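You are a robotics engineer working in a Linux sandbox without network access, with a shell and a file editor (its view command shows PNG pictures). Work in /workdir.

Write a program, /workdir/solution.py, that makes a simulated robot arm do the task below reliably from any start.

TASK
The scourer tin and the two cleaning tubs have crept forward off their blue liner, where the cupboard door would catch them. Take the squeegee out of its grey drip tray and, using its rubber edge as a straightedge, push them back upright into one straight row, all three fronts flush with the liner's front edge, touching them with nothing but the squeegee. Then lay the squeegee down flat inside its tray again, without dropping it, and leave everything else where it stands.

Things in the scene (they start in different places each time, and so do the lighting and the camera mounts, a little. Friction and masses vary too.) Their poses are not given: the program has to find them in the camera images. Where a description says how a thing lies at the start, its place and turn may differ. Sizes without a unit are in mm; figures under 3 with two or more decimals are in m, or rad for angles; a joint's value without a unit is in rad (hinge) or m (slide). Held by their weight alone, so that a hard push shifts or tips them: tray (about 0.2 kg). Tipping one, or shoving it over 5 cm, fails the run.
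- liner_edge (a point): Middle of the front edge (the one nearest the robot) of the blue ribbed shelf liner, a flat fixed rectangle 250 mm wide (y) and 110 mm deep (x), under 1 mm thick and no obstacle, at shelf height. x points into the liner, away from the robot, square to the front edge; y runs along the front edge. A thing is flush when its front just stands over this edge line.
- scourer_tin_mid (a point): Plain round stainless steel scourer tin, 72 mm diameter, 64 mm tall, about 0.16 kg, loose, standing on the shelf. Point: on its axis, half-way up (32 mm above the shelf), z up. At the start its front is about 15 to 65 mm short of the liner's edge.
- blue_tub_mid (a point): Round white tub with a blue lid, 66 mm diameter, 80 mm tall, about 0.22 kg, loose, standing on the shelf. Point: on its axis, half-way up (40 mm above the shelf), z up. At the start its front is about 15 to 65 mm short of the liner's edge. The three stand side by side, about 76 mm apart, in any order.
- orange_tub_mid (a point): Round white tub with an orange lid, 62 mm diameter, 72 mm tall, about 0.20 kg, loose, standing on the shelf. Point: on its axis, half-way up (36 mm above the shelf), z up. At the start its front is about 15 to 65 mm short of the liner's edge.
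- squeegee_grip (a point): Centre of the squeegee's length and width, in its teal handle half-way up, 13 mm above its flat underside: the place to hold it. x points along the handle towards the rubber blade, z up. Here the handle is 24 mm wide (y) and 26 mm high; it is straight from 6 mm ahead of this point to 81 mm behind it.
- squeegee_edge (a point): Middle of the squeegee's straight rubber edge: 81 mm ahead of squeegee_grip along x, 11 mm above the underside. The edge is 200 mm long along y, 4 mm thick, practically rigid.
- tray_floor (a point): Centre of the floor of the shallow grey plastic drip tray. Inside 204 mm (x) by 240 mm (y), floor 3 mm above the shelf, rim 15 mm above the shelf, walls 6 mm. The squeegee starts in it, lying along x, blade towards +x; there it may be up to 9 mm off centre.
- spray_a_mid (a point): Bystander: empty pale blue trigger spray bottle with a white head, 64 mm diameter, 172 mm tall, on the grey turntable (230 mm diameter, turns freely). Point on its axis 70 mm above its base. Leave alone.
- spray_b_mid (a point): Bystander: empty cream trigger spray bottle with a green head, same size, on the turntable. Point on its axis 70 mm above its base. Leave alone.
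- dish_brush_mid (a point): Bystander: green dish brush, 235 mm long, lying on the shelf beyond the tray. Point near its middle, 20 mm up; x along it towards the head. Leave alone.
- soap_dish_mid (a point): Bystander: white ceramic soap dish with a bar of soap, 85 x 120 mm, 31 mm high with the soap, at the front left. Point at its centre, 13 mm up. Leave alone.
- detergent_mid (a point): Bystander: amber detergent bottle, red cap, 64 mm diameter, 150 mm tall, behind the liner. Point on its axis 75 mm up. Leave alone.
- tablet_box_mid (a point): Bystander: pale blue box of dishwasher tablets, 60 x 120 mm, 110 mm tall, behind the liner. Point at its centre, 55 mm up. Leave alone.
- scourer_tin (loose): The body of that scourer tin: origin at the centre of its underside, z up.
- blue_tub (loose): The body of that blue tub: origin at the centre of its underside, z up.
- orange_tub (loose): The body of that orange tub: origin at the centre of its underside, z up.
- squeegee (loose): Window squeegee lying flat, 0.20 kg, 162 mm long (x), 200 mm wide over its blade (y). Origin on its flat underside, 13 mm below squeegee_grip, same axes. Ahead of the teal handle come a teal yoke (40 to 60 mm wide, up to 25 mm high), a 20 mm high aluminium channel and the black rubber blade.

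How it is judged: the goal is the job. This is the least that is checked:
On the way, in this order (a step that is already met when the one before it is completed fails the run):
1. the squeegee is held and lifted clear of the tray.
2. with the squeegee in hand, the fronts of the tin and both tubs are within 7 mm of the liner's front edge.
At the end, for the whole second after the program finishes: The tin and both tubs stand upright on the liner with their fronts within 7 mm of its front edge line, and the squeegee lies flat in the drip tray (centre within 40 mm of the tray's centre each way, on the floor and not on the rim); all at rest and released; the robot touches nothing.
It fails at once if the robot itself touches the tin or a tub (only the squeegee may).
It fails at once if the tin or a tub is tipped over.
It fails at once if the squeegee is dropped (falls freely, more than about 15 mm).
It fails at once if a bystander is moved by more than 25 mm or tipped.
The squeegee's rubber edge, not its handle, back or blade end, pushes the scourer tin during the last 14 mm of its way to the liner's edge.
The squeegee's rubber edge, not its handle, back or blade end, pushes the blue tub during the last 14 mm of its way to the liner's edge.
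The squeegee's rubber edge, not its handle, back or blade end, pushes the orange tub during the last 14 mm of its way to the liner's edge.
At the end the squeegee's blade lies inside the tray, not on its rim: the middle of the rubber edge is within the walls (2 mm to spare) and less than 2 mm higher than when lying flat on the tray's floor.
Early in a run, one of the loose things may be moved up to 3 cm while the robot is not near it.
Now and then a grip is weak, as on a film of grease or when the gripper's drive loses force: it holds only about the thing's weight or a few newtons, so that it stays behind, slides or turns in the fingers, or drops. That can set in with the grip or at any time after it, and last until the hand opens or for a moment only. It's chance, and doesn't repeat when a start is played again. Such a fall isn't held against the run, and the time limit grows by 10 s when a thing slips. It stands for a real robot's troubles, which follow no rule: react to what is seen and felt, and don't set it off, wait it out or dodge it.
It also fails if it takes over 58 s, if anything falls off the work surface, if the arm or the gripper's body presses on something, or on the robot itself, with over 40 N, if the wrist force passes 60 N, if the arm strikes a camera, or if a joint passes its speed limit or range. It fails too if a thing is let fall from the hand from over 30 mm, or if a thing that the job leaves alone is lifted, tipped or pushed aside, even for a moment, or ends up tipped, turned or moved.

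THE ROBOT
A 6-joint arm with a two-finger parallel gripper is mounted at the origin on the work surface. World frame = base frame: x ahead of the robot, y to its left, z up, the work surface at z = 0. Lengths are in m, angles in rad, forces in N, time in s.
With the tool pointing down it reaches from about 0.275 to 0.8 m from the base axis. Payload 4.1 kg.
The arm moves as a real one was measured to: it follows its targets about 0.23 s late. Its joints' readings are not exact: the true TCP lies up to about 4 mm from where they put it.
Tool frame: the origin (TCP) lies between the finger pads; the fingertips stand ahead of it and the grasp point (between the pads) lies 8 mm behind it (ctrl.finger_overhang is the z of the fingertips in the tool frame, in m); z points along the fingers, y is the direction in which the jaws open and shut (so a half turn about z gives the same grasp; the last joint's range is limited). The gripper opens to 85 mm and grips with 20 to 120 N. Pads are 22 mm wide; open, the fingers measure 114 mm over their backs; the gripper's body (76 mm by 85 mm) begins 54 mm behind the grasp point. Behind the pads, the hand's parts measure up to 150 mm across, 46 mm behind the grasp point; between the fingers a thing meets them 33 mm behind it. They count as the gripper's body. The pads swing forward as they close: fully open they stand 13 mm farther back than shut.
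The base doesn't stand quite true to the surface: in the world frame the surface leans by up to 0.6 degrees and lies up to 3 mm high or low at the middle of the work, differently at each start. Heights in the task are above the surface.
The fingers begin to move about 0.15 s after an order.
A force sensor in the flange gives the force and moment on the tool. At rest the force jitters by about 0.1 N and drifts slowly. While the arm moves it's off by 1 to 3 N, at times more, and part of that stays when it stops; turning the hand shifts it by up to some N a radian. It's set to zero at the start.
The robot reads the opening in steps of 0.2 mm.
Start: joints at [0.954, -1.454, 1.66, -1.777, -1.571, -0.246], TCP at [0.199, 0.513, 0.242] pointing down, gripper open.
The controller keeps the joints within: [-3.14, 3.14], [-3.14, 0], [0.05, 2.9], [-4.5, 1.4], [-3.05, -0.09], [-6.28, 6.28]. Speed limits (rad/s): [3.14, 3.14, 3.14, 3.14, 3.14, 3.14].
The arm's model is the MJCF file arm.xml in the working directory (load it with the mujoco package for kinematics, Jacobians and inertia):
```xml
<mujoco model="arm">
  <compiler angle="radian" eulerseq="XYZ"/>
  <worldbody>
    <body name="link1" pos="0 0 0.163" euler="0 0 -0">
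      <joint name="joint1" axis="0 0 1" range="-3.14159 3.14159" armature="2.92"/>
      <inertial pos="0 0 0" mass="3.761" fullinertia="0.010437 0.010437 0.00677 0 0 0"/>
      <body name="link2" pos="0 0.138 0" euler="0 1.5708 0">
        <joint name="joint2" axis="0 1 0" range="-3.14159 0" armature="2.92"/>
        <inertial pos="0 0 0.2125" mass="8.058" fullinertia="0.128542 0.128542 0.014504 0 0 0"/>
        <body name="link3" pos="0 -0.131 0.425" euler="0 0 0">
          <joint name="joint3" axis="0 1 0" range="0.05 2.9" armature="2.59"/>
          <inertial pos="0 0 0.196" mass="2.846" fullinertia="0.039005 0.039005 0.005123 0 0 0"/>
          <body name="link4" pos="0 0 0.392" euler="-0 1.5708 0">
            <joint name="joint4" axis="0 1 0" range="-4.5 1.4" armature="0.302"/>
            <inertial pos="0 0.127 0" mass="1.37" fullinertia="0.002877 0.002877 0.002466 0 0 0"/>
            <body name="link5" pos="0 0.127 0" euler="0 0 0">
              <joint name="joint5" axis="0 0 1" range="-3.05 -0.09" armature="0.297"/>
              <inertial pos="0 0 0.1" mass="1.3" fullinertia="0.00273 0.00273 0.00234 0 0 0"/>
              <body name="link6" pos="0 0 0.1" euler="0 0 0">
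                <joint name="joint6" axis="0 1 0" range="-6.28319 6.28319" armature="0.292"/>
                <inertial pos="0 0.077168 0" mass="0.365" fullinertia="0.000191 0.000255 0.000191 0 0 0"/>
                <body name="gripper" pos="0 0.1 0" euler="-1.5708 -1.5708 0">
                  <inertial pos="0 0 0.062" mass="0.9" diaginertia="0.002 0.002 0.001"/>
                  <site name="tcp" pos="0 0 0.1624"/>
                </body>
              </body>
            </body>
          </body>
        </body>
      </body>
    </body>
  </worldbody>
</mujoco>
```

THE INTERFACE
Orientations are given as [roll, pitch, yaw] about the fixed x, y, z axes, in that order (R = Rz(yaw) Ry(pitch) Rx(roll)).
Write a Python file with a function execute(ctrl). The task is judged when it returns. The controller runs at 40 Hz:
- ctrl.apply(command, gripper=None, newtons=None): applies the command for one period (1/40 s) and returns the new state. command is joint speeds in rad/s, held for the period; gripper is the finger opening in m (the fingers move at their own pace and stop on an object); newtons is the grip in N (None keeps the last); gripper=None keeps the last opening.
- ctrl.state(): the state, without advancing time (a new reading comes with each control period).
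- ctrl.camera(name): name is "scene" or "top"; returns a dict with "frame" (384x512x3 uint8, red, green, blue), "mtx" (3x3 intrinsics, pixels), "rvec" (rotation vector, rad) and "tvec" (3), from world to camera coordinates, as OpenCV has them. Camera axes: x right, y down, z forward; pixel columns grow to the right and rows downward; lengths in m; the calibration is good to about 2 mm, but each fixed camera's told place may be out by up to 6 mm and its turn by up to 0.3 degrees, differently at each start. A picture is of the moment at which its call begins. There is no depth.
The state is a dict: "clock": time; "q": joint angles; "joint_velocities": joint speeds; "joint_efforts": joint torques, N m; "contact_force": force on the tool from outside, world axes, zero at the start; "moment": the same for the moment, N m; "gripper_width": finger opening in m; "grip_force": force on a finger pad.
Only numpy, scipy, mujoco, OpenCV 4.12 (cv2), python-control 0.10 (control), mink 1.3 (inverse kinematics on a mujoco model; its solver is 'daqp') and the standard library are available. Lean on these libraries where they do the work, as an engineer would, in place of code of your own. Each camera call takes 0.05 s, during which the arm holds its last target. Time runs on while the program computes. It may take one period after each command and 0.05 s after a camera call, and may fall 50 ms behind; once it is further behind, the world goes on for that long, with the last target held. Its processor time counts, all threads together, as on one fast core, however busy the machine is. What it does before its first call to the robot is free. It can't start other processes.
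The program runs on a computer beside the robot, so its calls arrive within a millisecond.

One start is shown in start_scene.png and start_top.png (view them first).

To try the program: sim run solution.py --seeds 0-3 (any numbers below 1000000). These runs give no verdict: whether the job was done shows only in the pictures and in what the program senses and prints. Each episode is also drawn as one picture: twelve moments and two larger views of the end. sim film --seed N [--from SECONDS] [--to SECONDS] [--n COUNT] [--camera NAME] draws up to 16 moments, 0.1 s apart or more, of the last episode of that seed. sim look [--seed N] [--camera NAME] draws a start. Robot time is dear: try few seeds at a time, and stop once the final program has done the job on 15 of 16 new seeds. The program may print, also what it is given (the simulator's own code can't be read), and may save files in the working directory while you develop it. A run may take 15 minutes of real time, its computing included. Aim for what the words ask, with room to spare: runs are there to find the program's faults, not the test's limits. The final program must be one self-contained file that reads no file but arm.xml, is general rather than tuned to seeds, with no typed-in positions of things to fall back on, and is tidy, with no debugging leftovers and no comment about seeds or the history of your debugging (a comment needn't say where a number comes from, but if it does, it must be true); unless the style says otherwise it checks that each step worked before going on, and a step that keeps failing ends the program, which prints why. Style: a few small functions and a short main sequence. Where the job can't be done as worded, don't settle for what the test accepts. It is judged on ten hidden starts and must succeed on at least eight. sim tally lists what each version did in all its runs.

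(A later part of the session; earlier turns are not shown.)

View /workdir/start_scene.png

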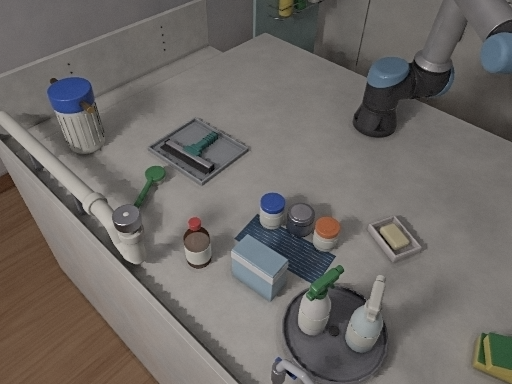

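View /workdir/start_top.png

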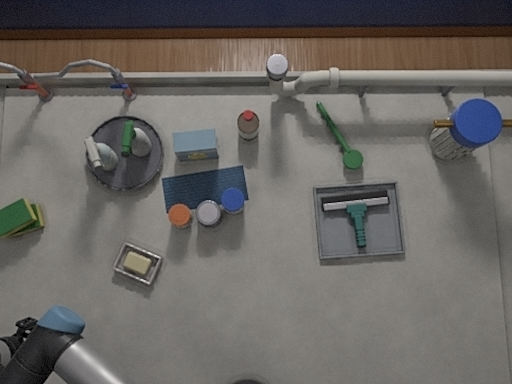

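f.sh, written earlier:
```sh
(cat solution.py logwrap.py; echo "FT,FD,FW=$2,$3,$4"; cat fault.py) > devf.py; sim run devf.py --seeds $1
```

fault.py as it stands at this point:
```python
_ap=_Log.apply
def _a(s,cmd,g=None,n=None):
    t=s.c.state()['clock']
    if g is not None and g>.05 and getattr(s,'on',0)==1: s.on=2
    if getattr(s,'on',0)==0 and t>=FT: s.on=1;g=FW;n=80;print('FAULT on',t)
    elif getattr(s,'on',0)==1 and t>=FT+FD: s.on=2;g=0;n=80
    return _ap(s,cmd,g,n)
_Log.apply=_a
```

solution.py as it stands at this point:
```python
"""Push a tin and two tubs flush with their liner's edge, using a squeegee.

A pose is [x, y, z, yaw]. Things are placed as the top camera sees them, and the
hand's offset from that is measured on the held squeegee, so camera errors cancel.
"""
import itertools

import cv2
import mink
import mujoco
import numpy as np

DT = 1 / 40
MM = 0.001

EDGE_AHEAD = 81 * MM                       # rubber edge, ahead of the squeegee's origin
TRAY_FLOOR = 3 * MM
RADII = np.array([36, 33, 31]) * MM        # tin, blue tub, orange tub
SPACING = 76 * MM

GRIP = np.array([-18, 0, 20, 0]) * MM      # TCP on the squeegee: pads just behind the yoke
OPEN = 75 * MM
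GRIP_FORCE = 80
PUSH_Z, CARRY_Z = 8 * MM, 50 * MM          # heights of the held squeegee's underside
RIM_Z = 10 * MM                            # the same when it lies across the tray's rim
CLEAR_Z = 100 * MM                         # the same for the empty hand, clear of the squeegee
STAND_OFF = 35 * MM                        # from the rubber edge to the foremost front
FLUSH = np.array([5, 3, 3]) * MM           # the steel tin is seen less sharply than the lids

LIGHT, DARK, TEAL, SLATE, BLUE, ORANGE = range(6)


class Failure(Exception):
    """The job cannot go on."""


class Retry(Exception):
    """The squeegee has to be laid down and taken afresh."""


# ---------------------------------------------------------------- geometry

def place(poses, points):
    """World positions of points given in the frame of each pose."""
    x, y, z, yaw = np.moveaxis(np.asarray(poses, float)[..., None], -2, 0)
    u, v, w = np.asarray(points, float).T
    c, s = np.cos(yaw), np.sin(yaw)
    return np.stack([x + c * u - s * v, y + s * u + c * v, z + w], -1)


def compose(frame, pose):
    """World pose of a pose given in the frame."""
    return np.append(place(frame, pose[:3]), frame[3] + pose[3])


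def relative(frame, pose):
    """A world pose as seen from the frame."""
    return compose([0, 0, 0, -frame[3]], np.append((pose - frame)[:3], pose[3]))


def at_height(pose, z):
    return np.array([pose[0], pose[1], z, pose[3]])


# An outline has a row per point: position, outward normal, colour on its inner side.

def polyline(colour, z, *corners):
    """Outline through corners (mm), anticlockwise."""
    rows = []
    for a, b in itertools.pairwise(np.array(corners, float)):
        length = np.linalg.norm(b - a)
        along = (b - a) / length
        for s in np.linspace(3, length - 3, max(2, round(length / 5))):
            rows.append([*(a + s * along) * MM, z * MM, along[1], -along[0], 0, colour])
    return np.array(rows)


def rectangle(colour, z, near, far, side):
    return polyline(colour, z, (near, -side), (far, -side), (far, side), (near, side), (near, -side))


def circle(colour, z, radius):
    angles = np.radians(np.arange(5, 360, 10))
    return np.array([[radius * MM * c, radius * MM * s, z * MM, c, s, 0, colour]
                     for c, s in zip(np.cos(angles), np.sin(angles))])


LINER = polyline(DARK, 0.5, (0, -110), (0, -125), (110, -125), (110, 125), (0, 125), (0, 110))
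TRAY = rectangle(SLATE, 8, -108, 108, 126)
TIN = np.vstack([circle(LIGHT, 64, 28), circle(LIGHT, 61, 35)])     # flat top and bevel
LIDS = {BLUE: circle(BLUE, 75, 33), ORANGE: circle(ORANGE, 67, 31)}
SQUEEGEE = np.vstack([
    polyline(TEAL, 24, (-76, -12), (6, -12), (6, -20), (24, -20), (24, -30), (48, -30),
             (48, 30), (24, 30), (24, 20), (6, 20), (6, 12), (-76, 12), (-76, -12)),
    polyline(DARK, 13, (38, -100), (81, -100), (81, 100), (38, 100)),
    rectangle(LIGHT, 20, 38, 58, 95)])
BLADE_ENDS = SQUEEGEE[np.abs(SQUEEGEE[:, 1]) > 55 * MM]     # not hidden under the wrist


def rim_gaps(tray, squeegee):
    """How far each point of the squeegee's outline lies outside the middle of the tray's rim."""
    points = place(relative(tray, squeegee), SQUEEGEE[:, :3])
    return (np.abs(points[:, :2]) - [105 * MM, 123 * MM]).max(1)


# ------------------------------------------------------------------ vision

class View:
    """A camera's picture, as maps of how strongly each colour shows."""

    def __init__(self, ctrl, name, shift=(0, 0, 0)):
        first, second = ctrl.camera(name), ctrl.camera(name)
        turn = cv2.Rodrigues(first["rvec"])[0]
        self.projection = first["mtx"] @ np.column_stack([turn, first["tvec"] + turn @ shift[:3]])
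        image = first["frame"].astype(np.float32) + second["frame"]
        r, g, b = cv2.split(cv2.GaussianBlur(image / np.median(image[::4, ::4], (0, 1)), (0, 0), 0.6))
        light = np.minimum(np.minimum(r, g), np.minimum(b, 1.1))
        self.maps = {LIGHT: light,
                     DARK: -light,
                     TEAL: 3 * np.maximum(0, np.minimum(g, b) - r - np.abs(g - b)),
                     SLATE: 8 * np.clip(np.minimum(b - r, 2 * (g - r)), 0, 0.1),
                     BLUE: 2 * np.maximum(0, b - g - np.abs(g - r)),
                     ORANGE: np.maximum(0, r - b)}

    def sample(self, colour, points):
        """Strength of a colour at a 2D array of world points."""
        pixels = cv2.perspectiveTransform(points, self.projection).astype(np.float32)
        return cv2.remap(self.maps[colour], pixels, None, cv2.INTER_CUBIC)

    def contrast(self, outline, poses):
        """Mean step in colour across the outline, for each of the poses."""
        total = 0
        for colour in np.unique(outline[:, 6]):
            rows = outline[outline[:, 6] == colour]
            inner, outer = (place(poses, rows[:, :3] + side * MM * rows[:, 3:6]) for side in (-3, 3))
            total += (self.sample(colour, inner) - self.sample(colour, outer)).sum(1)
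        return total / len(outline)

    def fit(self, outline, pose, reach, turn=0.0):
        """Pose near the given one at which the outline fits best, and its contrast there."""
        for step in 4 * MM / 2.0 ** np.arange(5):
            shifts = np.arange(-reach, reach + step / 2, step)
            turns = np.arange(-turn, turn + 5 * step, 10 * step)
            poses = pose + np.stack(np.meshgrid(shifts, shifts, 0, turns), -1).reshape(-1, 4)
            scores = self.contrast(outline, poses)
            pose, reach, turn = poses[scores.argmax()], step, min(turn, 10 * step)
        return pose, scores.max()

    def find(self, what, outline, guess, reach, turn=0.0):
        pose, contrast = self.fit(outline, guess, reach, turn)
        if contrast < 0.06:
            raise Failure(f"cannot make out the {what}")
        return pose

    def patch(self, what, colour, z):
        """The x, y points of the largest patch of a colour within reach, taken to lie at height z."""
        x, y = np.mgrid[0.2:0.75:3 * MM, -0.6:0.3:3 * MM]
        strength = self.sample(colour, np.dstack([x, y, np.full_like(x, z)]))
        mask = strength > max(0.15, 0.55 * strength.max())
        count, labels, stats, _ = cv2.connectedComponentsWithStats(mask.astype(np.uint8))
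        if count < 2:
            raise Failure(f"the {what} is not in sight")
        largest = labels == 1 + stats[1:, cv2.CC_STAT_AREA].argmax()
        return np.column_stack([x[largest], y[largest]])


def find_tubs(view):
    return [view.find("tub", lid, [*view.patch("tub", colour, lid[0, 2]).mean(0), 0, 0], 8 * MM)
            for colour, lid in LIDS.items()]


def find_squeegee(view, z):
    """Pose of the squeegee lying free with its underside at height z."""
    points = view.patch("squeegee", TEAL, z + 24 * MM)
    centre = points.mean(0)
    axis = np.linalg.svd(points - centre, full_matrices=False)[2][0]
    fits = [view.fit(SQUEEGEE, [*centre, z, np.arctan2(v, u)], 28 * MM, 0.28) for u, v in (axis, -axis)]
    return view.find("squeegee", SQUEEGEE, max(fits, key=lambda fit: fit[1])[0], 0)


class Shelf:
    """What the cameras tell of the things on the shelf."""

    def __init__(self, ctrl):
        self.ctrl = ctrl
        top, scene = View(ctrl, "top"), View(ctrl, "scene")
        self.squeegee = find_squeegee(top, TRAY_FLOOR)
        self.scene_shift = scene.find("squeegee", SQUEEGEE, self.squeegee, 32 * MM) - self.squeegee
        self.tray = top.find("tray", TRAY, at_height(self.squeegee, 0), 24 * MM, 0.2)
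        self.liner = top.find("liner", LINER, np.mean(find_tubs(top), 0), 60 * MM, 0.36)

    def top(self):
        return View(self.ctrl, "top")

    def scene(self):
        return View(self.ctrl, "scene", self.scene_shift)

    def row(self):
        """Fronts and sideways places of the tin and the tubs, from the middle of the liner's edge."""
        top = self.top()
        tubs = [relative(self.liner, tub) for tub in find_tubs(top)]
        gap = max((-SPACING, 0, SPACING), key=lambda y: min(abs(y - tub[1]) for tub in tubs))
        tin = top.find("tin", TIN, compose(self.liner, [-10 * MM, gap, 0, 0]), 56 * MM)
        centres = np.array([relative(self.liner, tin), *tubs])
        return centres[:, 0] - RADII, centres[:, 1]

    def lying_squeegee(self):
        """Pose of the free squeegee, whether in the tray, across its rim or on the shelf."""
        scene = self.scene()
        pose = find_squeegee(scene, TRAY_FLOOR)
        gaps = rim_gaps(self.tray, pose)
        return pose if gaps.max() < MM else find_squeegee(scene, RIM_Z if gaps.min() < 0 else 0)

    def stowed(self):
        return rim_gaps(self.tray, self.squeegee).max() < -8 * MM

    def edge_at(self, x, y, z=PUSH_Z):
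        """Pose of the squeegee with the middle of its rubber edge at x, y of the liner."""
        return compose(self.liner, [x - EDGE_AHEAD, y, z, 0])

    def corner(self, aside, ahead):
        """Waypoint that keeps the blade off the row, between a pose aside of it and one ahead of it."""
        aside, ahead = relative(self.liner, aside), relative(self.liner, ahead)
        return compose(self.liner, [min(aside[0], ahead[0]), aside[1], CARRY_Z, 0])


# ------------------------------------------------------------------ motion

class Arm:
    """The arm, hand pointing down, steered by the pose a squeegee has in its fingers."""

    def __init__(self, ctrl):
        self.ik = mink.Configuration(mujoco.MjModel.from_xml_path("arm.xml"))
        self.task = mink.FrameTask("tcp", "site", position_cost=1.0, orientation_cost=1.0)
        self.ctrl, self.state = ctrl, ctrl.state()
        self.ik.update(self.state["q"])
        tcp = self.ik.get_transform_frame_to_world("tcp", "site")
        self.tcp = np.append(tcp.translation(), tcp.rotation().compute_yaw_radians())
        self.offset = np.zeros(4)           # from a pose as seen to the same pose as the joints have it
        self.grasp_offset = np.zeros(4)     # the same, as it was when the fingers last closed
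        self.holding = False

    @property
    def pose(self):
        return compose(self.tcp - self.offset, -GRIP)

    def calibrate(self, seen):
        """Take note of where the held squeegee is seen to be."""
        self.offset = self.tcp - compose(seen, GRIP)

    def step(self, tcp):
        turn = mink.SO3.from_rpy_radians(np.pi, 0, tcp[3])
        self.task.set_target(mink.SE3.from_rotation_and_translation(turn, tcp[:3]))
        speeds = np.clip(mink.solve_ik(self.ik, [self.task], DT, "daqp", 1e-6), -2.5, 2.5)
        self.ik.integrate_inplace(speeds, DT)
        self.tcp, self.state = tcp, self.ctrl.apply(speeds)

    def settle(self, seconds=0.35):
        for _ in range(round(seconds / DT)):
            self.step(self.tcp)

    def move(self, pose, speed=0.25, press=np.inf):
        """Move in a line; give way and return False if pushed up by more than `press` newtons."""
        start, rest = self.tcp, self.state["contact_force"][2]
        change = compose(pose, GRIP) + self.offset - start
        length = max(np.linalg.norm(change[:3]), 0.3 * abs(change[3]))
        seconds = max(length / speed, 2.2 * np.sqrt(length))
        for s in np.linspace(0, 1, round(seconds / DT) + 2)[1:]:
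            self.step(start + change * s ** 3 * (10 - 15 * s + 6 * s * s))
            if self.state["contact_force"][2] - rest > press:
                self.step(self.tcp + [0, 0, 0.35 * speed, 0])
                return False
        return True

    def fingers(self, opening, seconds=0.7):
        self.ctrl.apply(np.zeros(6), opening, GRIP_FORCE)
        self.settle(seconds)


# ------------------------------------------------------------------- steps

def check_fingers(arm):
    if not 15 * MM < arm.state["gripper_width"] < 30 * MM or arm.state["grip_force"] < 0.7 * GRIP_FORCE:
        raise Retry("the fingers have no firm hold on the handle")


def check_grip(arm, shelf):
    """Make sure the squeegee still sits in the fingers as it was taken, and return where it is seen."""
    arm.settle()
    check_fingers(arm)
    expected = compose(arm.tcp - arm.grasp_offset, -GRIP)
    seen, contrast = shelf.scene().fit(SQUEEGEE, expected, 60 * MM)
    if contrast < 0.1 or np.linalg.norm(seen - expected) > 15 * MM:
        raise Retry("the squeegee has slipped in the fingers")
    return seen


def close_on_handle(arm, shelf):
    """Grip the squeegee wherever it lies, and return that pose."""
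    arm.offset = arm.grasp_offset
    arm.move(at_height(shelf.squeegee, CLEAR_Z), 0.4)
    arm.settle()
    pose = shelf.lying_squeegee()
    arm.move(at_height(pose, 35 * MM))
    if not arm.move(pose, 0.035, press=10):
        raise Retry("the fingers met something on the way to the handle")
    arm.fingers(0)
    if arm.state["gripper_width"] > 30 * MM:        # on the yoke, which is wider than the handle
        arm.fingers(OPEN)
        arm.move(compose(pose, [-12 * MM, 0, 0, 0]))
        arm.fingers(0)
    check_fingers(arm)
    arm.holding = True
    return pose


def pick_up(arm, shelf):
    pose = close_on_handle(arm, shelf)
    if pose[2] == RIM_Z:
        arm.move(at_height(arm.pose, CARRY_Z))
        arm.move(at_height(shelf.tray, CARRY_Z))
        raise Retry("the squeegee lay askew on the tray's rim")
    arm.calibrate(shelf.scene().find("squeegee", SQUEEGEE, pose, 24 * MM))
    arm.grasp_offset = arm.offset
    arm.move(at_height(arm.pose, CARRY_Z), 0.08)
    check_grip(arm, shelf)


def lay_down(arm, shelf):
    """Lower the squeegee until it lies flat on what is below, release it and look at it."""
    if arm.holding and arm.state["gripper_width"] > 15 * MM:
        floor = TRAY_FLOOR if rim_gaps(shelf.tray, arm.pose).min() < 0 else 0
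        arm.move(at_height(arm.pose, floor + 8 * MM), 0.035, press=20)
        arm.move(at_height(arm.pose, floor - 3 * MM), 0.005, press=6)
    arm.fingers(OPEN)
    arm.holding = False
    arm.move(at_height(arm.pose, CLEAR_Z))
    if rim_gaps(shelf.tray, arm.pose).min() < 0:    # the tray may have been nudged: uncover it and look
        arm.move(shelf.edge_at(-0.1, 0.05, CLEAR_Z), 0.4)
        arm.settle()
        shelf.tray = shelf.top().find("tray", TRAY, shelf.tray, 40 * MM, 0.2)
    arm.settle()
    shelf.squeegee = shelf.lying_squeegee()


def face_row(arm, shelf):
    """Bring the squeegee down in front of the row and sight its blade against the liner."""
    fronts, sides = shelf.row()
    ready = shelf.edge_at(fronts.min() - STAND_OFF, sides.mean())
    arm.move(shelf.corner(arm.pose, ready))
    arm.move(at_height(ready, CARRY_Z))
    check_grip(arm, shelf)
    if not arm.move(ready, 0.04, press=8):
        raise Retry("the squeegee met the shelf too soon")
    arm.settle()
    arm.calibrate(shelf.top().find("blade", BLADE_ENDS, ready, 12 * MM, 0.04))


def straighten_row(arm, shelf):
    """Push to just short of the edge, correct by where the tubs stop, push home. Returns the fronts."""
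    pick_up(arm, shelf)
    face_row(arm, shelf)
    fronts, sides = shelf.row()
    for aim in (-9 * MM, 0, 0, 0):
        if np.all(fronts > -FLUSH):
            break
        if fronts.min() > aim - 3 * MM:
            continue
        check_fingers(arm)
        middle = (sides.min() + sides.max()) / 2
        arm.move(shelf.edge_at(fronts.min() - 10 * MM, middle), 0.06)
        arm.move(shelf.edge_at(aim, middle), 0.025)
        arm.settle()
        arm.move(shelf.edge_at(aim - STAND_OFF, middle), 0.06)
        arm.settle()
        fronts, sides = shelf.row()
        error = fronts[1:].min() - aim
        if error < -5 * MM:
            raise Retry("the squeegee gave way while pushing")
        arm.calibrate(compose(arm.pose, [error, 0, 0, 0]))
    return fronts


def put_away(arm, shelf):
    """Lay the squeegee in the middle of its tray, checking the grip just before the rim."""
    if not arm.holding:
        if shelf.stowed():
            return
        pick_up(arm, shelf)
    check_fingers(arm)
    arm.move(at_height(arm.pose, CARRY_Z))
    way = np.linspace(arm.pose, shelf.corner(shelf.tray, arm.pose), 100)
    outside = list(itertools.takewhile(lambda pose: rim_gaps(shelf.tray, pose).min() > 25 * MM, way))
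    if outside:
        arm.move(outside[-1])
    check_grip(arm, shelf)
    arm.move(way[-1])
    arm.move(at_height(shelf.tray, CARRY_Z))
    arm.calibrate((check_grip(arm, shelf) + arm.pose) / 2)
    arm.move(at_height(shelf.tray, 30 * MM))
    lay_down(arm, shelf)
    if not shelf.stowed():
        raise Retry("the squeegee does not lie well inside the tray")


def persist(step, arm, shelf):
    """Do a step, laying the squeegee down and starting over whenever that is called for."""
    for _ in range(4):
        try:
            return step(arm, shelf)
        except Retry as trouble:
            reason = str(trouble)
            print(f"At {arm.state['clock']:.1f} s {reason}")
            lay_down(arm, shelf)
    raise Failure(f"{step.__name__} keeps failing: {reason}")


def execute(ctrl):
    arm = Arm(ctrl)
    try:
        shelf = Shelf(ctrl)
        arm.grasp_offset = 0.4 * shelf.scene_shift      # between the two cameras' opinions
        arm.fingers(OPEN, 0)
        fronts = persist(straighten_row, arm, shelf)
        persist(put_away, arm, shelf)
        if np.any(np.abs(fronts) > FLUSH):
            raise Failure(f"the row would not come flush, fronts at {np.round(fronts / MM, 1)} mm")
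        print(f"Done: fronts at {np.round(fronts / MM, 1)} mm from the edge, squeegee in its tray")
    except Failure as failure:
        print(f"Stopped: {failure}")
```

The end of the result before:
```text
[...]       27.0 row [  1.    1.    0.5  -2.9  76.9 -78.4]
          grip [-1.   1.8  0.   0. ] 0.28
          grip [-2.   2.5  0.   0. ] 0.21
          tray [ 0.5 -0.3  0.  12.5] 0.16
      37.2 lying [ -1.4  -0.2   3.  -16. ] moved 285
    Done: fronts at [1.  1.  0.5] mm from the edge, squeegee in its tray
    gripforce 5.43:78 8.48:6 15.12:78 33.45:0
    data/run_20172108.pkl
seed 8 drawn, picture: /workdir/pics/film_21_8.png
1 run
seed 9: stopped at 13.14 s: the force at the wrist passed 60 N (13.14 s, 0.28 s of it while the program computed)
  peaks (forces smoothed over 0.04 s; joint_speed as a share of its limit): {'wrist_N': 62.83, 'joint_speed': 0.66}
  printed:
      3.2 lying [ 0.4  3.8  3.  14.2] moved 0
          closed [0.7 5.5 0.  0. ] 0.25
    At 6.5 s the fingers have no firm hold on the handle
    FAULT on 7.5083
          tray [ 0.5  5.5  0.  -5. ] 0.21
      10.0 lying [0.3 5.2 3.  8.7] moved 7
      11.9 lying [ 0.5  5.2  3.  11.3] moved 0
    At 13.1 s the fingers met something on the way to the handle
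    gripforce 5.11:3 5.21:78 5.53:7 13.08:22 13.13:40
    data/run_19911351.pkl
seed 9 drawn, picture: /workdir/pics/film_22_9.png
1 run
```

```bash
cd /workdir; python - <<'E'
s=open('solution.py').read()
def rep(a,b):
    global s
    assert s.count(a)==1,a
    s=s.replace(a,b)
rep('''    arm.move(at_height(pose, 35 * MM))
    if not arm.move(pose, 0.035, press=10):''','''    if arm.state["gripper_width"] < OPEN - 5 * MM:
        raise Retry("the fingers are not open")
    arm.move(pose + [0, 0, 12 * MM, 0], 0.1)
    if not arm.move(pose, 0.01, press=6):''')
open('solution.py','w').write(s)
s=open('fault.py').read()
rep("==0 and t>=FT:","==0 and t>=FT and s.c.state()['grip_force']>60:")
rep("s.on=1;","s.on=1;s.t0=t;");rep("t>=FT+FD","t>=s.t0+FD")
open('fault.py','w').write(s)
E
sim film --seed 9 --from 5.3 --to 8 --n 8; sh f.sh 10 7.75 0.4 0.035; sh f.sh 11 8.3 0.7 0.0236
```

```text
picture: /workdir/pics/part_0_9.png
seed 10: ran (49.28 s, 0.55 s of it while the program computed)
  peaks (forces smoothed over 0.04 s; joint_speed as a share of its limit): {'wrist_N': 9.28, 'joint_speed': 0.62}
  printed:
      3.2 lying [ -3.9   9.1   3.  -14.8] moved 0
          closed [0.5 3.5 0.  0. ] 0.18
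          grip [0.5 1.5 0.  0. ] 0.20
      7.3 row [-41.  -33.8 -32.8   2.4  78.8 -79.4]
    FAULT on 7.7667
    At 9.3 s the fingers have no firm hold on the handle
      11.1 lying [ -26.9   25.4   10.  -170.1] moved 28
      12.9 lying [ -26.8   25.5   10.  -173.6] moved 0
    At 16.6 s the squeegee lay askew on the tray's rim
          tray [  0.8   7.    0.  -22.5] 0.24
      22.3 lying [-5.3 -6.5  3.  21.8] moved 34
      24.1 lying [-5.3 -7.   3.  21. ] moved 0
          closed [0.2 0.  0.  0. ] 0.18
          grip [0.3 2.3 0.  0. ] 0.20
      28.2 row [-41.  -33.6 -32.8   2.6  78.5 -79.4]
          grip [-0.5 -2.5  0.   0. ] 0.23
          blade [ 1.  -0.3  0.  -7.5] 0.42
      32.0 row [-41.  -33.8 -33.6   2.4  78.6 -79.3]
      35.6 row [ -9.1  -9.7  -9.8   1.4  77.2 -79. ]
      38.2 row [  0.3  -0.3  -0.6   0.5  76.9 -78.2]
          grip [-0.8 -0.7  0.   0. ] 0.24
          grip [-0.2  1.3  0.   0. ] 0.20
          tray [ 0.2 -0.3  0.   2.5] 0.24
      47.9 lying [-0.2 -0.2  3.   1.8] moved 8
    Done: fronts at [ 0.3 -0.3 -0.6] mm from the edge, squeegee in its tray
    gripforce 5.79:78 7.94:0 15.41:78 18.81:0 26.71:78 44.38:0
    data/run_20220251.pkl
seed 10 drawn, picture: /workdir/pics/film_23_10.png
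1 run
seed 11: ran (29.72 s, 0.32 s of it while the program computed)
  peaks (forces smoothed over 0.04 s; joint_speed as a share of its limit): {'wrist_N': 8.63, 'joint_speed': 0.62}
  printed:
      3.2 lying [-0.5  1.   3.   2.7] moved 0
          closed [ 0.2 -0.5  0.   0. ] 0.27
          grip [0.8 1.8 0.  0. ] 0.30
      7.3 row [-33.  -52.4 -14.2  74.4 -73.6   0.6]
    FAULT on 8.3083
          grip [-0.5 -3.2  0.   0. ] 0.31
          blade [-0.5 -1.   0.   2.5] 0.48
      11.6 row [-33.  -51.2 -14.4  74.4 -73.8   0.5]
      15.6 row [ -9.  -10.5 -10.1  74.9 -73.1  -0.8]
      18.3 row [  0.9   0.8  -0.4  75.8 -71.4  -0.3]
          grip [0.3 0.3 0.  0. ] 0.30
          grip [-1.  1.  0.  0.] 0.30
          tray [ 0.  -0.5  0.   0. ] 0.23
      28.4 lying [1.8 0.3 3.  2.5] moved 2
    Done: fronts at [ 0.9  0.8 -0.4] mm from the edge, squeegee in its tray
    gripforce 5.86:79 8.48:25 8.56:13 9.18:70 24.76:0
    data/run_19817073.pkl
seed 11 drawn, picture: /workdir/pics/film_24_11.png
1 run
```

View /workdir/pics/part_0_9.png

View /workdir/pics/film_23_10.png

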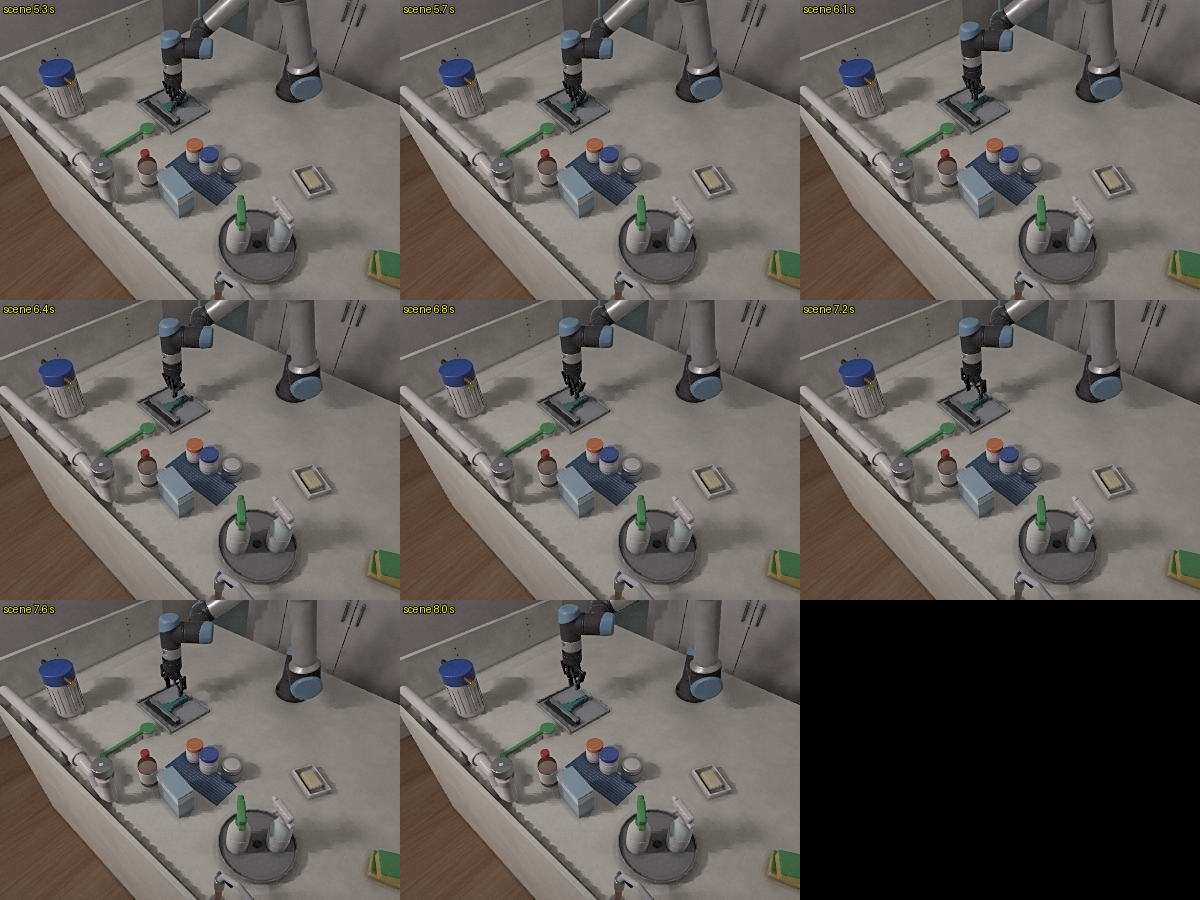

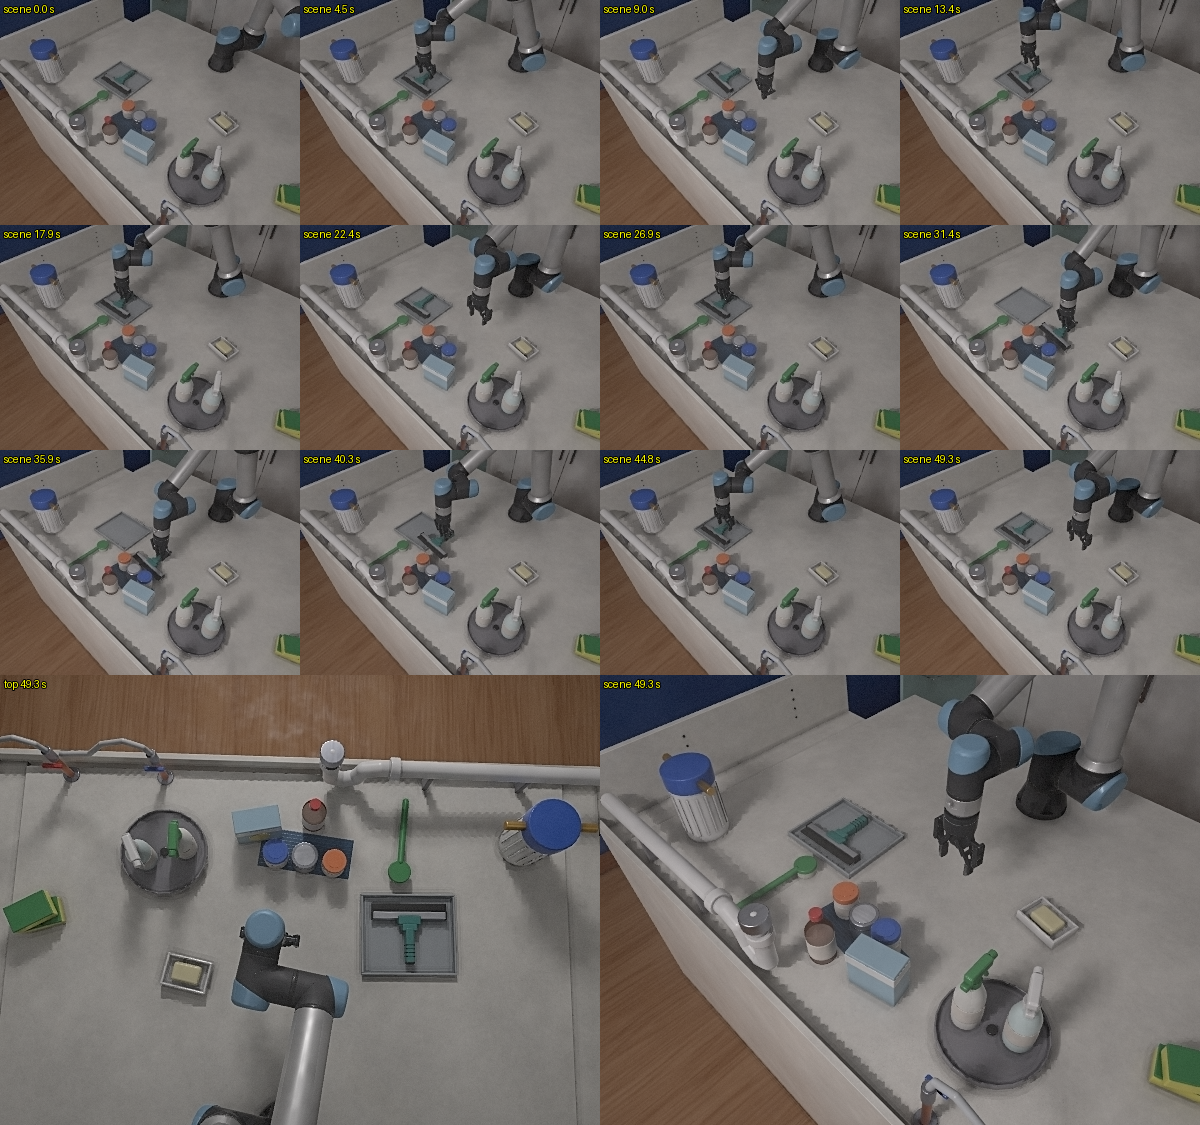

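```bash
cd /workdir; python - <<'E'
s=open('solution.py').read()
i=s.index("    if rim_gaps(shelf.tray, arm.pose).min() < 0:    # the tray");j=s.index("    shelf.squeegee = shelf.lying_squeegee()")
s=s[:i]+'''    arm.move(shelf.edge_at(-0.1, 0.05, CLEAR_Z), 0.4)       # out of the top camera's view of the tray
    arm.settle()
    shelf.tray = shelf.top().find("tray", TRAY, shelf.tray, 48 * MM, 0.28)
'''+s[j:]
open('solution.py','w').write(s)
E
sh f.sh 12 8.3 0.45 0.02395; sh f.sh 13 13 99 0.02397
```

```text
seed 12: ran (17.61 s, 0.41 s of it while the program computed)
  peaks (forces smoothed over 0.04 s; joint_speed as a share of its limit): {'wrist_N': 15.97, 'joint_speed': 0.63}
  printed:
      3.3 lying [ 10.6   6.3   3.  -41.7] moved 1
          closed [0.8 3.7 0.  0. ] 0.23
          grip [1. 3. 0. 0.] 0.25
      7.4 row [-46.1 -55.6 -18.  -79.   74.3   1.7]
    FAULT on 8.3
          grip [22.3 15.5  0.   0. ] 0.21
    At 10.3 s the squeegee has slipped in the fingers
          tray [  51.    52.8    0.  -145. ] 0.03
    Stopped: cannot make out the tray
    gripforce 5.92:79 8.47:17 8.50:4 8.93:66 8.95:78 14.10:0
    data/run_19831152.pkl
seed 12 drawn, picture: /workdir/pics/film_25_12.png
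1 run
seed 13: ran (41.79 s, 0.77 s of it while the program computed)
  peaks (forces smoothed over 0.04 s; joint_speed as a share of its limit): {'wrist_N': 11.06, 'joint_speed': 0.66}
  printed:
      3.2 lying [ 8.7  1.   3.  46.7] moved 0
          closed [0.5 2.8 0.  0. ] 0.20
          grip [0.  1.5 0.  0. ] 0.23
      7.3 row [-56.4 -18.  -53.3 -74.4   1.9  75.1]
          grip [-0.2 -1.2  0.   0. ] 0.33
          blade [-1.5  0.3  0.   0. ] 0.40
      11.4 row [-56.4 -17.9 -53.6 -74.4   2.3  75.1]
    FAULT on 13.0083
      15.6 row [-10.  -11.2  -9.4 -77.1   4.1  73.2]
    At 15.5 s the fingers have no firm hold on the handle
          tray [-0.5  0.8  0.   0. ] 0.14
      20.2 lying [  61.8  372.     0.  -107.2] moved 376
      21.4 lying [  61.8  372.     0.  -107.5] moved 0
          closed [0.2 0.  0.  0. ] 0.30
          grip [0.  0.5 0.  0. ] 0.34
      25.5 row [-10.  -11.1  -9.4 -76.9   4.5  73.3]
          grip [-0.2  0.5  0.   0. ] 0.33
          blade [-1.2  0.8  0.   7.5] 0.39
      27.8 row [-10.  -11.3  -9.5 -77.1   4.2  73. ]
      30.6 row [  0.    0.3   0.4 -77.2   3.2  73.4]
          grip [-0.7  1.3  0.   0. ] 0.31
          grip [-0.7  1.5  0.   0. ] 0.23
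          tray [  0.5  -1.    0.  -10. ] 0.13
      40.4 lying [-0.2  1.1  3.  11. ] moved 377
    Done: fronts at [0.  0.3 0.4] mm from the edge, squeegee in its tray
    gripforce 5.83:78 13.18:16 13.23:1 24.02:78 37.02:0
    data/run_19897711.pkl
seed 13 drawn, picture: /workdir/pics/film_26_13.png
1 run
```

```bash
cd /workdir; sim film --seed 12 --from 8.2 --to 14.2 --n 16
```

View /workdir/pics/film_25_12.png

```text
picture: /workdir/pics/part_1_12.png
```

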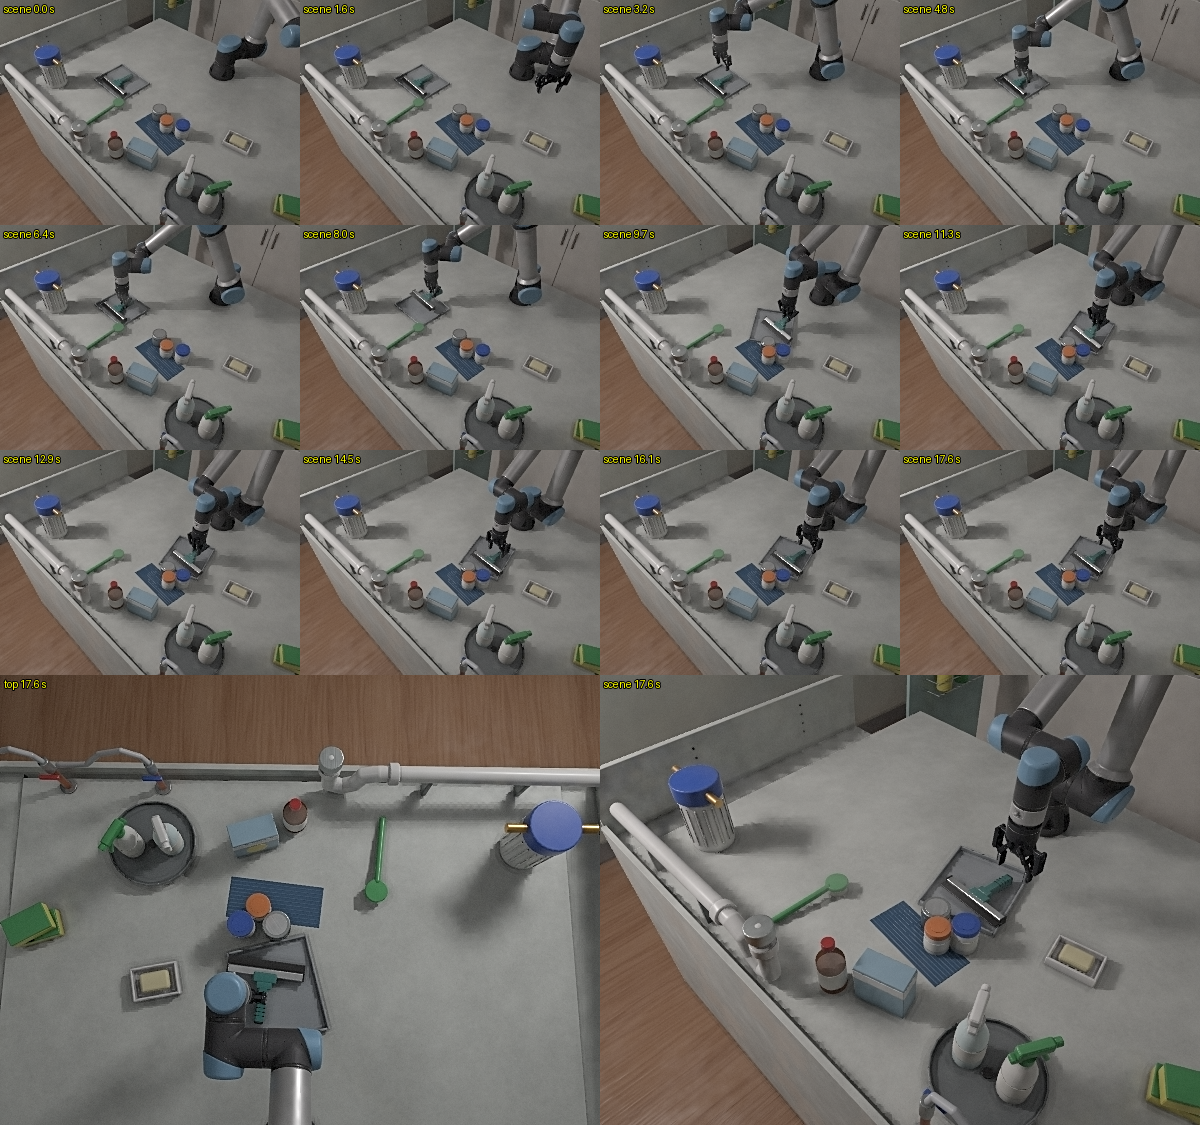

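```bash
cd /workdir; python - <<'E'
s=open('solution.py').read()
def rep(a,b):
    global s
    assert s.count(a)==1,a
    s=s.replace(a,b)
rep('''    def corner(self''','''    def over_tray(self, pose):
        return rim_gaps(self.tray, pose).min() < 0

    def brink(self):
        """Waypoint with the blade's end just past the rim, so that drooping cannot hook it in the tray."""
        side = np.sign(relative(self.tray, self.liner)[1])
        return compose(self.tray, [0, side * 40 * MM, CARRY_Z, 0])

    def corner(self''')
rep('''        arm.move(at_height(shelf.tray, CARRY_Z))
        raise Retry''','''        arm.move(shelf.corner(shelf.brink(), arm.pose))
        raise Retry''')
rep('''        floor = TRAY_FLOOR if rim_gaps(shelf.tray, arm.pose).min() < 0 else 0
''','''        floor = 0
        if shelf.over_tray(arm.pose):
            floor = TRAY_FLOOR
            arm.move(at_height(shelf.tray, CARRY_Z))
''')
rep("Lower the squeegee until it lies flat on what is below, release it and look at it.","Lower the squeegee flat onto the shelf, or into the tray if over it; release it and look at it.")
rep('''    arm.move(shelf.corner(arm.pose, ready))
''','''    if shelf.over_tray(arm.pose):
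        arm.move(shelf.brink())
        check_grip(arm, shelf)
    arm.move(shelf.corner(arm.pose, ready))
''')
rep("shelf.corner(shelf.tray, arm.pose), 100)","shelf.corner(shelf.brink(), arm.pose), 100)")
rep("    arm.move(at_height(shelf.tray, 30 * MM))\n","")
open('solution.py','w').write(s)
E
sh f.sh 12 7.3 0.45 0.02395; sh f.sh 14 22.2 0.45 0.02395
```

```text
seed 12: ran (44.61 s, 0.53 s of it while the program computed)
  peaks (forces smoothed over 0.04 s; joint_speed as a share of its limit): {'wrist_N': 18.52, 'joint_speed': 0.63}
  printed:
      3.2 lying [ 10.7   6.2   3.  -41.9] moved 1
          closed [0.5 3.5 0.  0. ] 0.24
          grip [1.3 2.8 0.  0. ] 0.25
      7.3 row [-46.1 -55.8 -18.  -79.   74.2   1.7]
    FAULT on 7.35
          grip [18. 37.  0.  0.] 0.17
    At 8.1 s the squeegee has slipped in the fingers
          tray [  9.3 -16.5   0.  -25. ] 0.12
      14.6 lying [-0.5 19.1  3.  -5.5] moved 3
      16.6 lying [-0.6 18.9  3.  -6.4] moved 0
          closed [0.5 2.  0.  0. ] 0.26
          grip [4.  6.5 0.  0. ] 0.25
      20.7 row [-46.1 -55.6 -18.2 -79.   74.    1.7]
          grip [3.5 5.5 0.  0. ] 0.24
          grip [5.3 0.3 0.  0. ] 0.30
          blade [-1.  -2.   0.  -2.5] 0.47
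      26.1 row [-46.1 -55.6 -18.5 -79.   74.3   1.8]
      30.2 row [ -9.7  -9.9 -11.1 -78.7  76.3   1.5]
      33.0 row [  1.2   1.4   0.3 -78.6  77.2   1. ]
          grip [5. 4. 0. 0.] 0.25
          grip [2.8 7.8 0.  0. ] 0.24
          tray [ 0.5  2.5  0.  -7.5] 0.13
      43.2 lying [-1.3 -5.9  3.   0.7] moved 23
    Done: fronts at [1.2 1.4 0.3] mm from the edge, squeegee in its tray
    gripforce 5.88:79 7.53:17 7.55:4 7.97:68 9.18:80 11.12:0 19.23:79 19.58:61 19.88:84 39.71:0
    data/run_19831152.pkl
seed 12 drawn, picture: /workdir/pics/film_27_12.png
1 run
seed 14: ran (30.77 s, 0.42 s of it while the program computed)
  peaks (forces smoothed over 0.04 s; joint_speed as a share of its limit): {'wrist_N': 14.58, 'joint_speed': 0.61}
  printed:
      3.2 lying [  1.2  -0.3   3.  -49. ] moved 1
          closed [0.8 6.3 0.  0. ] 0.17
          grip [0.2 1.8 0.  0. ] 0.19
      7.3 row [-41.  -33.8 -29.4  -0.2  77.8 -76.3]
          grip [ 0.5 -0.5  0.   0. ] 0.20
          grip [-1.  -4.7  0.   0. ] 0.27
          blade [-2.8  0.5  0.  -7.5] 0.43
      12.3 row [-40.9 -33.7 -29.4   0.3  79.1 -76.8]
      15.9 row [ -9.7  -9.3  -9.7  -0.4  77.5 -76.4]
      18.5 row [  0.2   0.1  -0.1   0.   76.9 -76.2]
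          grip [-0.2 -0.7  0.   0. ] 0.22
          grip [0. 2. 0. 0.] 0.20
    FAULT on 22.2917
          tray [11.2  2.3  0.  17.5] 0.14
      29.4 lying [ -3.6  -2.4   3.  -15.2] moved 7
    Done: fronts at [ 0.2  0.1 -0.1] mm from the edge, squeegee in its tray
    gripforce 5.87:79 22.47:17 22.52:3 22.92:65 22.94:78 24.54:33 24.57:19 25.97:0
    data/run_19896116.pkl
seed 14 drawn, picture: /workdir/pics/film_28_14.png
1 run
```

```bash
cd /workdir; python - <<'E'
s=open('solution.py').read()
def rep(a,b):
    global s
    assert s.count(a)==1,a
    s=s.replace(a,b)
rep("correct by where the tubs stop, push home. Returns the fronts.","correct by where the tubs stop, and push home.")
rep("[error, 0, 0, 0]))\n    return fronts\n","[error, 0, 0, 0]))\n")
s=s[:s.index("def execute")]+'''def check_result(shelf):
    fronts, _ = shelf.row()
    summary = f"fronts of tin, blue and orange tub at {np.round(fronts / MM, 1)} mm from the liner's edge"
    if np.any(np.abs(fronts) > FLUSH):
        raise Failure(f"the row would not come flush: {summary}")
    off_centre = np.linalg.norm((shelf.squeegee - shelf.tray)[:2])
    print(f"Done: {summary}; squeegee {off_centre / MM:.0f} mm from the middle of its tray")


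def execute(ctrl):
    arm = Arm(ctrl)
    try:
        shelf = Shelf(ctrl)
        arm.grasp_offset = 0.4 * shelf.scene_shift      # between the two cameras' estimates
        arm.fingers(OPEN, seconds=0)
        persist(straighten_row, arm, shelf)
        persist(put_away, arm, shelf)
        check_result(shelf)
    except Failure as failure:
        print(f"Stopped: {failure}")
'''
open('solution.py','w').write(s)
E
sed -n '/- steps/,$p' solution.py; sim run solution.py --seeds 100-105
```

```text
# ------------------------------------------------------------------- steps

def check_fingers(arm):
    if not 15 * MM < arm.state["gripper_width"] < 30 * MM or arm.state["grip_force"] < 0.7 * GRIP_FORCE:
        raise Retry("the fingers have no firm hold on the handle")


def check_grip(arm, shelf):
    """Make sure the squeegee still sits in the fingers as it was taken, and return where it is seen."""
    arm.settle()
    check_fingers(arm)
    expected = compose(arm.tcp - arm.grasp_offset, -GRIP)
    seen, contrast = shelf.scene().fit(SQUEEGEE, expected, 60 * MM)
    if contrast < 0.1 or np.linalg.norm(seen - expected) > 15 * MM:
        raise Retry("the squeegee has slipped in the fingers")
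    return seen


def close_on_handle(arm, shelf):
    """Grip the squeegee wherever it lies, and return that pose."""
    arm.offset = arm.grasp_offset
    arm.move(at_height(shelf.squeegee, CLEAR_Z), 0.4)
    arm.settle()
    pose = shelf.lying_squeegee()
    if arm.state["gripper_width"] < OPEN - 5 * MM:
        raise Retry("the fingers are not open")
    arm.move(pose + [0, 0, 12 * MM, 0], 0.1)
    if not arm.move(pose, 0.01, press=6):
        raise Retry("the fingers met something on the way to the handle")
    arm.fingers(0)
    if arm.state["gripper_width"] > 30 * MM:        # on the yoke, which is wider than the handle
        arm.fingers(OPEN)
        arm.move(compose(pose, [-12 * MM, 0, 0, 0]))
        arm.fingers(0)
    check_fingers(arm)
    arm.holding = True
    return pose


def pick_up(arm, shelf):
    pose = close_on_handle(arm, shelf)
    if pose[2] == RIM_Z:
        arm.move(at_height(arm.pose, CARRY_Z))
        arm.move(shelf.corner(shelf.brink(), arm.pose))
        raise Retry("the squeegee lay askew on the tray's rim")
    arm.calibrate(shelf.scene().find("squeegee", SQUEEGEE, pose, 24 * MM))
    arm.grasp_offset = arm.offset
    arm.move(at_height(arm.pose, CARRY_Z), 0.08)
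    check_grip(arm, shelf)


def lay_down(arm, shelf):
    """Lower the squeegee flat onto the shelf, or into the tray if over it; release it and look at it."""
    if arm.holding and arm.state["gripper_width"] > 15 * MM:
        floor = 0
        if shelf.over_tray(arm.pose):
            floor = TRAY_FLOOR
            arm.move(at_height(shelf.tray, CARRY_Z))
        arm.move(at_height(arm.pose, floor + 8 * MM), 0.035, press=20)
        arm.move(at_height(arm.pose, floor - 3 * MM), 0.005, press=6)
    arm.fingers(OPEN)
    arm.holding = False
    arm.move(at_height(arm.pose, CLEAR_Z))
    arm.move(shelf.edge_at(-0.1, 0.05, CLEAR_Z), 0.4)       # out of the top camera's view of the tray
    arm.settle()
    shelf.tray = shelf.top().find("tray", TRAY, shelf.tray, 48 * MM, 0.28)
    shelf.squeegee = shelf.lying_squeegee()


def face_row(arm, shelf):
    """Bring the squeegee down in front of the row and sight its blade against the liner."""
    fronts, sides = shelf.row()
    ready = shelf.edge_at(fronts.min() - STAND_OFF, sides.mean())
    if shelf.over_tray(arm.pose):
        arm.move(shelf.brink())
        check_grip(arm, shelf)
    arm.move(shelf.corner(arm.pose, ready))
    arm.move(at_height(ready, CARRY_Z))
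    check_grip(arm, shelf)
    if not arm.move(ready, 0.04, press=8):
        raise Retry("the squeegee met the shelf too soon")
    arm.settle()
    arm.calibrate(shelf.top().find("blade", BLADE_ENDS, ready, 12 * MM, 0.04))


def straighten_row(arm, shelf):
    """Push to just short of the edge, correct by where the tubs stop, and push home."""
    pick_up(arm, shelf)
    face_row(arm, shelf)
    fronts, sides = shelf.row()
    for aim in (-9 * MM, 0, 0, 0):
        if np.all(fronts > -FLUSH):
            break
        if fronts.min() > aim - 3 * MM:
            continue
        check_fingers(arm)
        middle = (sides.min() + sides.max()) / 2
        arm.move(shelf.edge_at(fronts.min() - 10 * MM, middle), 0.06)
        arm.move(shelf.edge_at(aim, middle), 0.025)
        arm.settle()
        arm.move(shelf.edge_at(aim - STAND_OFF, middle), 0.06)
        arm.settle()
        fronts, sides = shelf.row()
        error = fronts[1:].min() - aim
        if error < -5 * MM:
            raise Retry("the squeegee gave way while pushing")
        arm.calibrate(compose(arm.pose, [error, 0, 0, 0]))


def put_away(arm, shelf):
    """Lay the squeegee in the middle of its tray, checking the grip just before the rim."""
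    if not arm.holding:
        if shelf.stowed():
            return
        pick_up(arm, shelf)
    check_fingers(arm)
    arm.move(at_height(arm.pose, CARRY_Z))
    way = np.linspace(arm.pose, shelf.corner(shelf.brink(), arm.pose), 100)
    outside = list(itertools.takewhile(lambda pose: rim_gaps(shelf.tray, pose).min() > 25 * MM, way))
    if outside:
        arm.move(outside[-1])
    check_grip(arm, shelf)
    arm.move(way[-1])
    arm.move(at_height(shelf.tray, CARRY_Z))
    arm.calibrate((check_grip(arm, shelf) + arm.pose) / 2)
    lay_down(arm, shelf)
    if not shelf.stowed():
        raise Retry("the squeegee does not lie well inside the tray")


def persist(step, arm, shelf):
    """Do a step, laying the squeegee down and starting over whenever that is called for."""
    for _ in range(4):
        try:
            return step(arm, shelf)
        except Retry as trouble:
            reason = str(trouble)
            print(f"At {arm.state['clock']:.1f} s {reason}")
            lay_down(arm, shelf)
    raise Failure(f"{step.__name__} keeps failing: {reason}")


def check_result(shelf):
    fronts, _ = shelf.row()
    summary = f"fronts of tin, blue and orange tub at {np.round(fronts / MM, 1)} mm from the liner's edge"
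    if np.any(np.abs(fronts) > FLUSH):
        raise Failure(f"the row would not come flush: {summary}")
    off_centre = np.linalg.norm((shelf.squeegee - shelf.tray)[:2])
    print(f"Done: {summary}; squeegee {off_centre / MM:.0f} mm from the middle of its tray")


def execute(ctrl):
    arm = Arm(ctrl)
    try:
        shelf = Shelf(ctrl)
        arm.grasp_offset = 0.4 * shelf.scene_shift      # between the two cameras' estimates
        arm.fingers(OPEN, seconds=0)
        persist(straighten_row, arm, shelf)
        persist(put_away, arm, shelf)
        check_result(shelf)
    except Failure as failure:
        print(f"Stopped: {failure}")
seed 100: ran (30.85 s, 0.47 s of it while the program computed)
  peaks (forces smoothed over 0.04 s; joint_speed as a share of its limit): {'wrist_N': 7.81, 'joint_speed': 0.61}
  printed:
    Done: fronts of tin, blue and orange tub at [ 0.9 -0.1 -0.1] mm from the liner's edge; squeegee 2 mm from the middle of its tray
seed 101: ran (40.73 s, 0.48 s of it while the program computed)
  peaks (forces smoothed over 0.04 s; joint_speed as a share of its limit): {'wrist_N': 8.91, 'joint_speed': 0.73}
  printed:
    At 7.3 s the fingers have no firm hold on the handle
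    Done: fronts of tin, blue and orange tub at [ 2.6  1.3 -0.5] mm from the liner's edge; squeegee 1 mm from the middle of its tray
seed 102: ran (29.72 s, 0.38 s of it while the program computed)
  peaks (forces smoothed over 0.04 s; joint_speed as a share of its limit): {'wrist_N': 5.99, 'joint_speed': 0.69}
  printed:
    Done: fronts of tin, blue and orange tub at [ 1.4  1.  -0.5] mm from the liner's edge; squeegee 5 mm from the middle of its tray
seed 103: ran (30.52 s, 0.47 s of it while the program computed)
  peaks (forces smoothed over 0.04 s; joint_speed as a share of its limit): {'wrist_N': 9.87, 'joint_speed': 0.68}
  printed:
    Done: fronts of tin, blue and orange tub at [0.8 1.1 0.1] mm from the liner's edge; squeegee 10 mm from the middle of its tray
seed 104: ran (30.12 s, 0.35 s of it while the program computed)
  peaks (forces smoothed over 0.04 s; joint_speed as a share of its limit): {'wrist_N': 7.32, 'joint_speed': 0.68}
  printed:
    Done: fronts of tin, blue and orange tub at [0.3 0.2 0.1] mm from the liner's edge; squeegee 1 mm from the middle of its tray
seed 105: ran (31.55 s, 0.3 s of it while the program computed)
  peaks (forces smoothed over 0.04 s; joint_speed as a share of its limit): {'wrist_N': 9.08, 'joint_speed': 0.71}
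  printed:
    Done: fronts of tin, blue and orange tub at [ 1.  -0.4  0.3] mm from the liner's edge; squeegee 1 mm from the middle of its tray
seed 100 drawn, picture: /workdir/pics/film_34_100.png
seed 101 drawn, picture: /workdir/pics/film_34_101.png
seed 102 drawn, picture: /workdir/pics/film_34_102.png
seed 103 drawn, picture: /workdir/pics/film_34_103.png
seed 104 drawn, picture: /workdir/pics/film_34_104.png
seed 105 drawn, picture: /workdir/pics/film_34_105.png
6 run
```

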